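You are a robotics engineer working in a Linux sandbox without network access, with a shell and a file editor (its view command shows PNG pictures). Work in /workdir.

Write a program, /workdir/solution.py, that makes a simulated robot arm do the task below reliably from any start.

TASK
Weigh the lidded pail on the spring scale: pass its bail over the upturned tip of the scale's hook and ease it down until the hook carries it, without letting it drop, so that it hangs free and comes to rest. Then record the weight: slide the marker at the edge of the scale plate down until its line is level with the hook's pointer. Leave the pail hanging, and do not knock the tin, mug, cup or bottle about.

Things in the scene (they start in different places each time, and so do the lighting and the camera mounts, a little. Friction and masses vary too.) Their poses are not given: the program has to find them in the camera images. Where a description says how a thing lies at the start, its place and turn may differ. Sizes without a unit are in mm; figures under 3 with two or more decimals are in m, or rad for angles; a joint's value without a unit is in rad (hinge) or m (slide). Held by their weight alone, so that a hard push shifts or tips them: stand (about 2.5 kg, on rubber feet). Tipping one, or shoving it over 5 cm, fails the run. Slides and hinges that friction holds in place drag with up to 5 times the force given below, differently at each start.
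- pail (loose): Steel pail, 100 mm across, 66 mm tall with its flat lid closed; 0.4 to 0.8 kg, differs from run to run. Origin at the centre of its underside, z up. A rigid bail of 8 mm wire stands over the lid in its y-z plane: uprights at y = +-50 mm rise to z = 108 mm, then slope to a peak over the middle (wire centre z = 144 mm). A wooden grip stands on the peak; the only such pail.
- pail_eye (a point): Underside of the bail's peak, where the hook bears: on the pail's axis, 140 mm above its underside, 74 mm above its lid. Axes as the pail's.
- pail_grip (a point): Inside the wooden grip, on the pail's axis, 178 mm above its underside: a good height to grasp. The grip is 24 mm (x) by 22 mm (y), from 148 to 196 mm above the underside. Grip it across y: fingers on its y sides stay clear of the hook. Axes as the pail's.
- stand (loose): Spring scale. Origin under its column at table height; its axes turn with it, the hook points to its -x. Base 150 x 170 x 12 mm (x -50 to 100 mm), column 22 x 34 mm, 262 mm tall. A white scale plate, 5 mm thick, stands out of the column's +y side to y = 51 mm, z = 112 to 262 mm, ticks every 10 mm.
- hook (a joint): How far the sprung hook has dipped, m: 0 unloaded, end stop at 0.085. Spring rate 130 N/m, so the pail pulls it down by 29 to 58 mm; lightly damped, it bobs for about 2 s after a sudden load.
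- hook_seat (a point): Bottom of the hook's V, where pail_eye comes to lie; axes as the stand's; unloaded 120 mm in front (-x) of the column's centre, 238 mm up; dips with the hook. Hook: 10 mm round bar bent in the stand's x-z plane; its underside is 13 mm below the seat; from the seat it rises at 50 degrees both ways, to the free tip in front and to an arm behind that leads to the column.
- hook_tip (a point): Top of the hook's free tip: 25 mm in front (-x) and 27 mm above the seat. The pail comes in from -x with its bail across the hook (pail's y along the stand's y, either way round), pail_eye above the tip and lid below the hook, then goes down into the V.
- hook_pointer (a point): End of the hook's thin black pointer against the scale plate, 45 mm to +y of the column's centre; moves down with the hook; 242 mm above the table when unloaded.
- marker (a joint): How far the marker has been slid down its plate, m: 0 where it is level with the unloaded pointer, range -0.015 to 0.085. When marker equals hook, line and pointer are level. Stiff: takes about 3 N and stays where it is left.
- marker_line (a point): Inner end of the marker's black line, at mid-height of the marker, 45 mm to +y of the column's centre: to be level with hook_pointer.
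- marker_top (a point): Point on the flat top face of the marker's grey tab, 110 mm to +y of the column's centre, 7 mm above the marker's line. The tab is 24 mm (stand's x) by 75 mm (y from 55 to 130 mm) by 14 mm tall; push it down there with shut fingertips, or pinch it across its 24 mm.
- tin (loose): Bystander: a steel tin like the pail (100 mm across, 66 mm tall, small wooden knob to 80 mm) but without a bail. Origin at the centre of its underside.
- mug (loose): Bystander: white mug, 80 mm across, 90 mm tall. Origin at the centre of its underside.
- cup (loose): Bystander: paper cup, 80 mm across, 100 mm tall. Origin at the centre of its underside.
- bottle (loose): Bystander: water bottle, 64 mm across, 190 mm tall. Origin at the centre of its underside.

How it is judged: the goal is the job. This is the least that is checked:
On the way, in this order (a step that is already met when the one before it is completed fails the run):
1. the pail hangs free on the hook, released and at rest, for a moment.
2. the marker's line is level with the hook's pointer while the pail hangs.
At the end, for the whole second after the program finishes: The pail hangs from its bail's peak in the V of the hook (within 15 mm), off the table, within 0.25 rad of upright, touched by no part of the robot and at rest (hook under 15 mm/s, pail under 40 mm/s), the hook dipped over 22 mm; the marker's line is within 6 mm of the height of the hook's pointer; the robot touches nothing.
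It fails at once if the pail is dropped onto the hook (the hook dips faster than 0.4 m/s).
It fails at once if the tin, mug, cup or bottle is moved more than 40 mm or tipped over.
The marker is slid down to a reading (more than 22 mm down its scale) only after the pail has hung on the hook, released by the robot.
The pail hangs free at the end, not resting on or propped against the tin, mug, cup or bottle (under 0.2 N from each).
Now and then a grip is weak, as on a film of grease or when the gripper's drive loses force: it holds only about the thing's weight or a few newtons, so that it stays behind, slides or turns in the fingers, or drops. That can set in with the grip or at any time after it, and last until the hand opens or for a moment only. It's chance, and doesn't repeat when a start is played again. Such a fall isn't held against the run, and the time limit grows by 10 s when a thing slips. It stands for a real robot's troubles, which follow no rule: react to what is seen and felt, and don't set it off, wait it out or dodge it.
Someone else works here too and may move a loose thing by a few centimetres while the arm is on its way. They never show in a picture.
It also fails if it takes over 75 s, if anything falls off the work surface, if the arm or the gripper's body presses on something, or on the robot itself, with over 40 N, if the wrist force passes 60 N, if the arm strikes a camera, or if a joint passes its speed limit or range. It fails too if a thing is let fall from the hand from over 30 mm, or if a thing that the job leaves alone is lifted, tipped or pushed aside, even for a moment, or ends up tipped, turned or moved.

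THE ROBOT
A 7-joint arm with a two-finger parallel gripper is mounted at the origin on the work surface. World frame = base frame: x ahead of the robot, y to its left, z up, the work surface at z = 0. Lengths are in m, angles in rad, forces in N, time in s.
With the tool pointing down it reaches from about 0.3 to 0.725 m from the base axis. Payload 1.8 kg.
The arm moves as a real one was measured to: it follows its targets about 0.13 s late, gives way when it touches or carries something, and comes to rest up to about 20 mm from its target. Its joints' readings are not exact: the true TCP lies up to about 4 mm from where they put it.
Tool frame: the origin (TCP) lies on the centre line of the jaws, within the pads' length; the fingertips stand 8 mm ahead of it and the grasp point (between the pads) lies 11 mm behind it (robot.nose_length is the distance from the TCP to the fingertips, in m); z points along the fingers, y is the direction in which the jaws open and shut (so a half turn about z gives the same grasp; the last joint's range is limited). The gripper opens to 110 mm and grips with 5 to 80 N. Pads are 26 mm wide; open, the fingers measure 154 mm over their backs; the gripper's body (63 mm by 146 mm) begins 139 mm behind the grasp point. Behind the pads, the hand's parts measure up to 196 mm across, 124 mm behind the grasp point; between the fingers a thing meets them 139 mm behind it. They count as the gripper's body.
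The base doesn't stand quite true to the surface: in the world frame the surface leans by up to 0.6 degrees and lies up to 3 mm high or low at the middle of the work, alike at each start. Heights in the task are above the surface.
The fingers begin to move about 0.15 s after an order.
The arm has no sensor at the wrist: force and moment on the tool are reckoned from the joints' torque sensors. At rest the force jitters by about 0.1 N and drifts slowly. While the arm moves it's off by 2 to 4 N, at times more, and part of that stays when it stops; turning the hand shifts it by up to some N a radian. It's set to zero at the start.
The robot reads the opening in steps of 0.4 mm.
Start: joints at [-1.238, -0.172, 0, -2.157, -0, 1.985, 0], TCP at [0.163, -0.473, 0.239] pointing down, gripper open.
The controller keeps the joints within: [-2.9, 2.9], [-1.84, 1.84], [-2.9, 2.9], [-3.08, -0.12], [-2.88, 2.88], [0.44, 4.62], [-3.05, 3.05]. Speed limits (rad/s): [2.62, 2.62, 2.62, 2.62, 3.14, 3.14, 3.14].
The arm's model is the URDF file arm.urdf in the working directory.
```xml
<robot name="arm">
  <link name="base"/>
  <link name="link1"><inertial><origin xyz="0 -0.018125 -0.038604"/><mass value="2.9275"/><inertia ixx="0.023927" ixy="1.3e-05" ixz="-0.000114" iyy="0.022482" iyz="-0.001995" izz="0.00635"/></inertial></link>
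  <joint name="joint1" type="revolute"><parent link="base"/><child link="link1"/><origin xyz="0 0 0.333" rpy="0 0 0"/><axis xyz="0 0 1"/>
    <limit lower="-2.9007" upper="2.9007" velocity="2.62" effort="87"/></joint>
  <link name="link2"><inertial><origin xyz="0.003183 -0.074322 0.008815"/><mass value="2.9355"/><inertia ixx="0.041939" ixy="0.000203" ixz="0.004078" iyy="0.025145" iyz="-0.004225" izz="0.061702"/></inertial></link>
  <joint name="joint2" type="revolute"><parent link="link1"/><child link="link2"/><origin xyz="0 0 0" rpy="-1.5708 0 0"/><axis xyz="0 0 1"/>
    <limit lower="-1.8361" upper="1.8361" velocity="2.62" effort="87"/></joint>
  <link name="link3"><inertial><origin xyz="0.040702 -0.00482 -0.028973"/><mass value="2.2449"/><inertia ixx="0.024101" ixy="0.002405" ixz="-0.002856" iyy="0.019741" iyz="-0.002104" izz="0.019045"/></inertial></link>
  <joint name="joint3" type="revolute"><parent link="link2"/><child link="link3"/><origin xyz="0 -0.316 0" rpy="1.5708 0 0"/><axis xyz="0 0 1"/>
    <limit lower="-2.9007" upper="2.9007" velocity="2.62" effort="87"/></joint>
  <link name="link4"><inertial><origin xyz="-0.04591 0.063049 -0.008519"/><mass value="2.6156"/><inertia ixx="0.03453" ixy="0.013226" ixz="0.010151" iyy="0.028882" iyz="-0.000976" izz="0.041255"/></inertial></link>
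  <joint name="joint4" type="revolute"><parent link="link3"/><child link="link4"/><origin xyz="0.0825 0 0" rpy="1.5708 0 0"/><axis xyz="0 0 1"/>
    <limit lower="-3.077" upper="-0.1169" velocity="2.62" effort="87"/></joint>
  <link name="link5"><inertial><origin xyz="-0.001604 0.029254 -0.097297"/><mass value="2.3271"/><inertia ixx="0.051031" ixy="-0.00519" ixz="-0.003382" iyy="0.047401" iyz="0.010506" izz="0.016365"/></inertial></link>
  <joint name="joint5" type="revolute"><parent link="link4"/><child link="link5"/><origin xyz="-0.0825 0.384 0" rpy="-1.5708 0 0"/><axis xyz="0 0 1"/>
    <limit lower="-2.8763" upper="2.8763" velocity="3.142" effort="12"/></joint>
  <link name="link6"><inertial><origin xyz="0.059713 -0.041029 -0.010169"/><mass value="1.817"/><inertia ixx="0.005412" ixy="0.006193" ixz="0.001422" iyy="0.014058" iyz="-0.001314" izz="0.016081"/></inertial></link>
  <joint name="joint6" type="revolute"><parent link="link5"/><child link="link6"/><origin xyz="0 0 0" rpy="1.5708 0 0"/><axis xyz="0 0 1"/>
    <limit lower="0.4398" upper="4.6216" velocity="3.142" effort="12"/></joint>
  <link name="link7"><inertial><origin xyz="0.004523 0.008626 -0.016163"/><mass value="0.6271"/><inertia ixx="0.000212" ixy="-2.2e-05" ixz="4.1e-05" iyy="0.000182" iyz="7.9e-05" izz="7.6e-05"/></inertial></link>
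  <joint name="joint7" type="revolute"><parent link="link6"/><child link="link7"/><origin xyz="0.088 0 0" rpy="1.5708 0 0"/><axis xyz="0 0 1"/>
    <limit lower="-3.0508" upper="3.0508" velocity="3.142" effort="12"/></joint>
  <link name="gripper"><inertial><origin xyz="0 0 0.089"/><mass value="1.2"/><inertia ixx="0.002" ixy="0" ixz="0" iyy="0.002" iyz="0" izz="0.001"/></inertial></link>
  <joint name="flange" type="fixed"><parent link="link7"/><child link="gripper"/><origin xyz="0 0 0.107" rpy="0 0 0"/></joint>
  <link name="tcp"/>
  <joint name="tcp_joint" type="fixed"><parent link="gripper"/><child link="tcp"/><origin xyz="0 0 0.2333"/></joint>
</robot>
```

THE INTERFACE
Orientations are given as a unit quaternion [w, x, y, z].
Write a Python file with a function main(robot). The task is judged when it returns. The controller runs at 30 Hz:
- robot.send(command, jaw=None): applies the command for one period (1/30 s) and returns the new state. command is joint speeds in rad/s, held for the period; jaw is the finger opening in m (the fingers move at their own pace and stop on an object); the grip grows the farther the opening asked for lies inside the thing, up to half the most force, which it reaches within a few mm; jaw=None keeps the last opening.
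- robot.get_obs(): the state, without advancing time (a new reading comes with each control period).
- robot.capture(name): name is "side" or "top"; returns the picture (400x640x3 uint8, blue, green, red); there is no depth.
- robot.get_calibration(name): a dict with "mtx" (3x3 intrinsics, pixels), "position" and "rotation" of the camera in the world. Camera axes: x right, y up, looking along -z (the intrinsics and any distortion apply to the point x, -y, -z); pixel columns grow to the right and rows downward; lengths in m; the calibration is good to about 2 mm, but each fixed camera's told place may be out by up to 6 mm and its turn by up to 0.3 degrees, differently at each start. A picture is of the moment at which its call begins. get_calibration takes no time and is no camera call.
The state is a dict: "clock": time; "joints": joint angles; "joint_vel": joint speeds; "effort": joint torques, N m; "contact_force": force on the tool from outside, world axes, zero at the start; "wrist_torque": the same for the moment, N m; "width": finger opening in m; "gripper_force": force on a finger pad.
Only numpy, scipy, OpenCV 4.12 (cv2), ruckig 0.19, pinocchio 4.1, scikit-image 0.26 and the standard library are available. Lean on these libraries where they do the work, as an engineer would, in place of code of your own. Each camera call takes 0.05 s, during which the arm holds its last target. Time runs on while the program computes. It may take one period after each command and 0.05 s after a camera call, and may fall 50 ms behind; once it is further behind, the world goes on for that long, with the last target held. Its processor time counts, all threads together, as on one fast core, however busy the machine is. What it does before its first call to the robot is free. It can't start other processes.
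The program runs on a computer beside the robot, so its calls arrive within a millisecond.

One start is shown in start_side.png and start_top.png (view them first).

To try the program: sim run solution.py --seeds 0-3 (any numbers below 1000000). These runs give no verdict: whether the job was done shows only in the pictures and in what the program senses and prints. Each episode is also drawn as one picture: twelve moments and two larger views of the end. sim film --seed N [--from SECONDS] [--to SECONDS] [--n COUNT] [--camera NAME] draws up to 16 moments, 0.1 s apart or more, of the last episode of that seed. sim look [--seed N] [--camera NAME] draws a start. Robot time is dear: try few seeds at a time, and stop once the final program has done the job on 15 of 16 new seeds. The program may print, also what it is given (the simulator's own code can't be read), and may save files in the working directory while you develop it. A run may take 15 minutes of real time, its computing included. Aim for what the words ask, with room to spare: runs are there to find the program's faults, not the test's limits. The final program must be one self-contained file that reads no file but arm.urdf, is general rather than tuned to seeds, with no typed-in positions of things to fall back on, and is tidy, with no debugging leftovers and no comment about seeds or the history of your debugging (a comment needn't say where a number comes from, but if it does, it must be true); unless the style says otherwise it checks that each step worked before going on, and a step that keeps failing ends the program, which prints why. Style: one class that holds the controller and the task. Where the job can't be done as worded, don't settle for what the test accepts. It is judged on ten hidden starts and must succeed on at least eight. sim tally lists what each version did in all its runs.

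```bash
cd /workdir; ls -la; cat arm.urdf | head -5; sim --help; nproc
```

View /workdir/start_side.png

View /workdir/start_top.png

```text
total 636
drwxr-xr-x  3 agent agent   4096 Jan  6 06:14 .
drwxr-xr-x 23 root  root    4096 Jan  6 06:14 ..
-rw-r--r--  1 agent agent   3548 Jan  1  1970 arm.urdf
drwxr-xr-x  2 agent agent   4096 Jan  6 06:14 pics
-rw-r--r--  1 agent agent 317555 Jan  1  1970 start_side.png
-rw-r--r--  1 agent agent 312540 Jan  1  1970 start_top.png
<robot name="arm">
  <link name="base"/>
  <link name="link1"><inertial><origin xyz="0 -0.018125 -0.038604"/><mass value="2.9275"/><inertia ixx="0.023927" ixy="1.3e-05" ixz="-0.000114" iyy="0.022482" iyz="-0.001995" izz="0.00635"/></inertial></link>
  <joint name="joint1" type="revolute"><parent link="base"/><child link="link1"/><origin xyz="0 0 0.333" rpy="0 0 0"/><axis xyz="0 0 1"/>
    <limit lower="-2.9007" upper="2.9007" velocity="2.62" effort="87"/></joint>
usage: sim [-h] {run,look,film,tally} ...

positional arguments:
  {run,look,film,tally}

options:
  -h, --help            show this help message and exit
4
```

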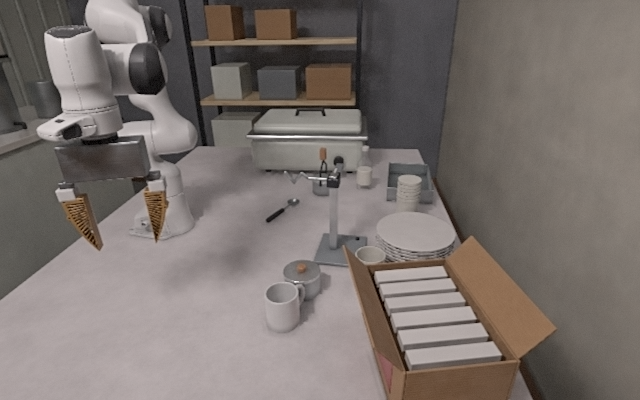

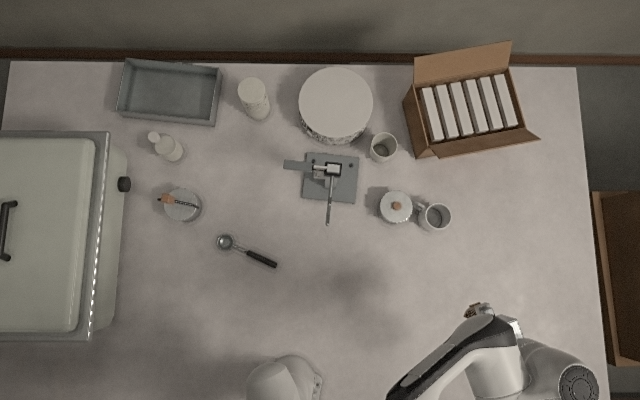

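```bash
cd /workdir; for c in run look film tally; do sim $c --help; done; ls pics; sim tally; python3 -c "import matplotlib; print('mpl')"; python3 --version
```

```bash
cd /workdir; time sim look --seed 1; ls pics; python3 -c "
import cv2
a=cv2.imread('start_side.png');b=cv2.imread('start_top.png')
cv2.imwrite('/tmp/a.png',cv2.resize(a[130:340,250:420],None,fx=5,fy=5,interpolation=cv2.INTER_CUBIC))
cv2.imwrite('/tmp/b.png',cv2.resize(b[110:260,140:460],None,fx=5,fy=5,interpolation=cv2.INTER_CUBIC))
"
```

```text
usage: sim run [-h] [--seeds SEEDS] [--film] program

positional arguments:
  program

options:
  -h, --help     show this help message and exit
  --seeds SEEDS
  --film
usage: sim look [-h] [--seed SEED] [--camera CAMERA]

options:
  -h, --help       show this help message and exit
  --seed SEED
  --camera CAMERA
usage: sim film [-h] [--seed SEED] [--from START] [--to STOP] [--n N]
                [--camera CAMERA]

options:
  -h, --help       show this help message and exit
  --seed SEED
  --from START
  --to STOP
  --n N
  --camera CAMERA
usage: sim tally [-h] [program]

positional arguments:
  program

options:
  -h, --help  show this help message and exit
no runs yet
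Python 3.13.15
Traceback (most recent call last):
  File "<string>", line 1, in <module>
    import matplotlib; print('mpl')
    ^^^^^^^^^^^^^^^^^
ModuleNotFoundError: No module named 'matplotlib'
```

```text
picture: /workdir/pics/look_1.png
look_1.png

real	0m7.634s
user	0m0.103s
sys	0m0.035s
```

View /workdir/pics/look_1.png

View /tmp/a.png

View /tmp/b.png

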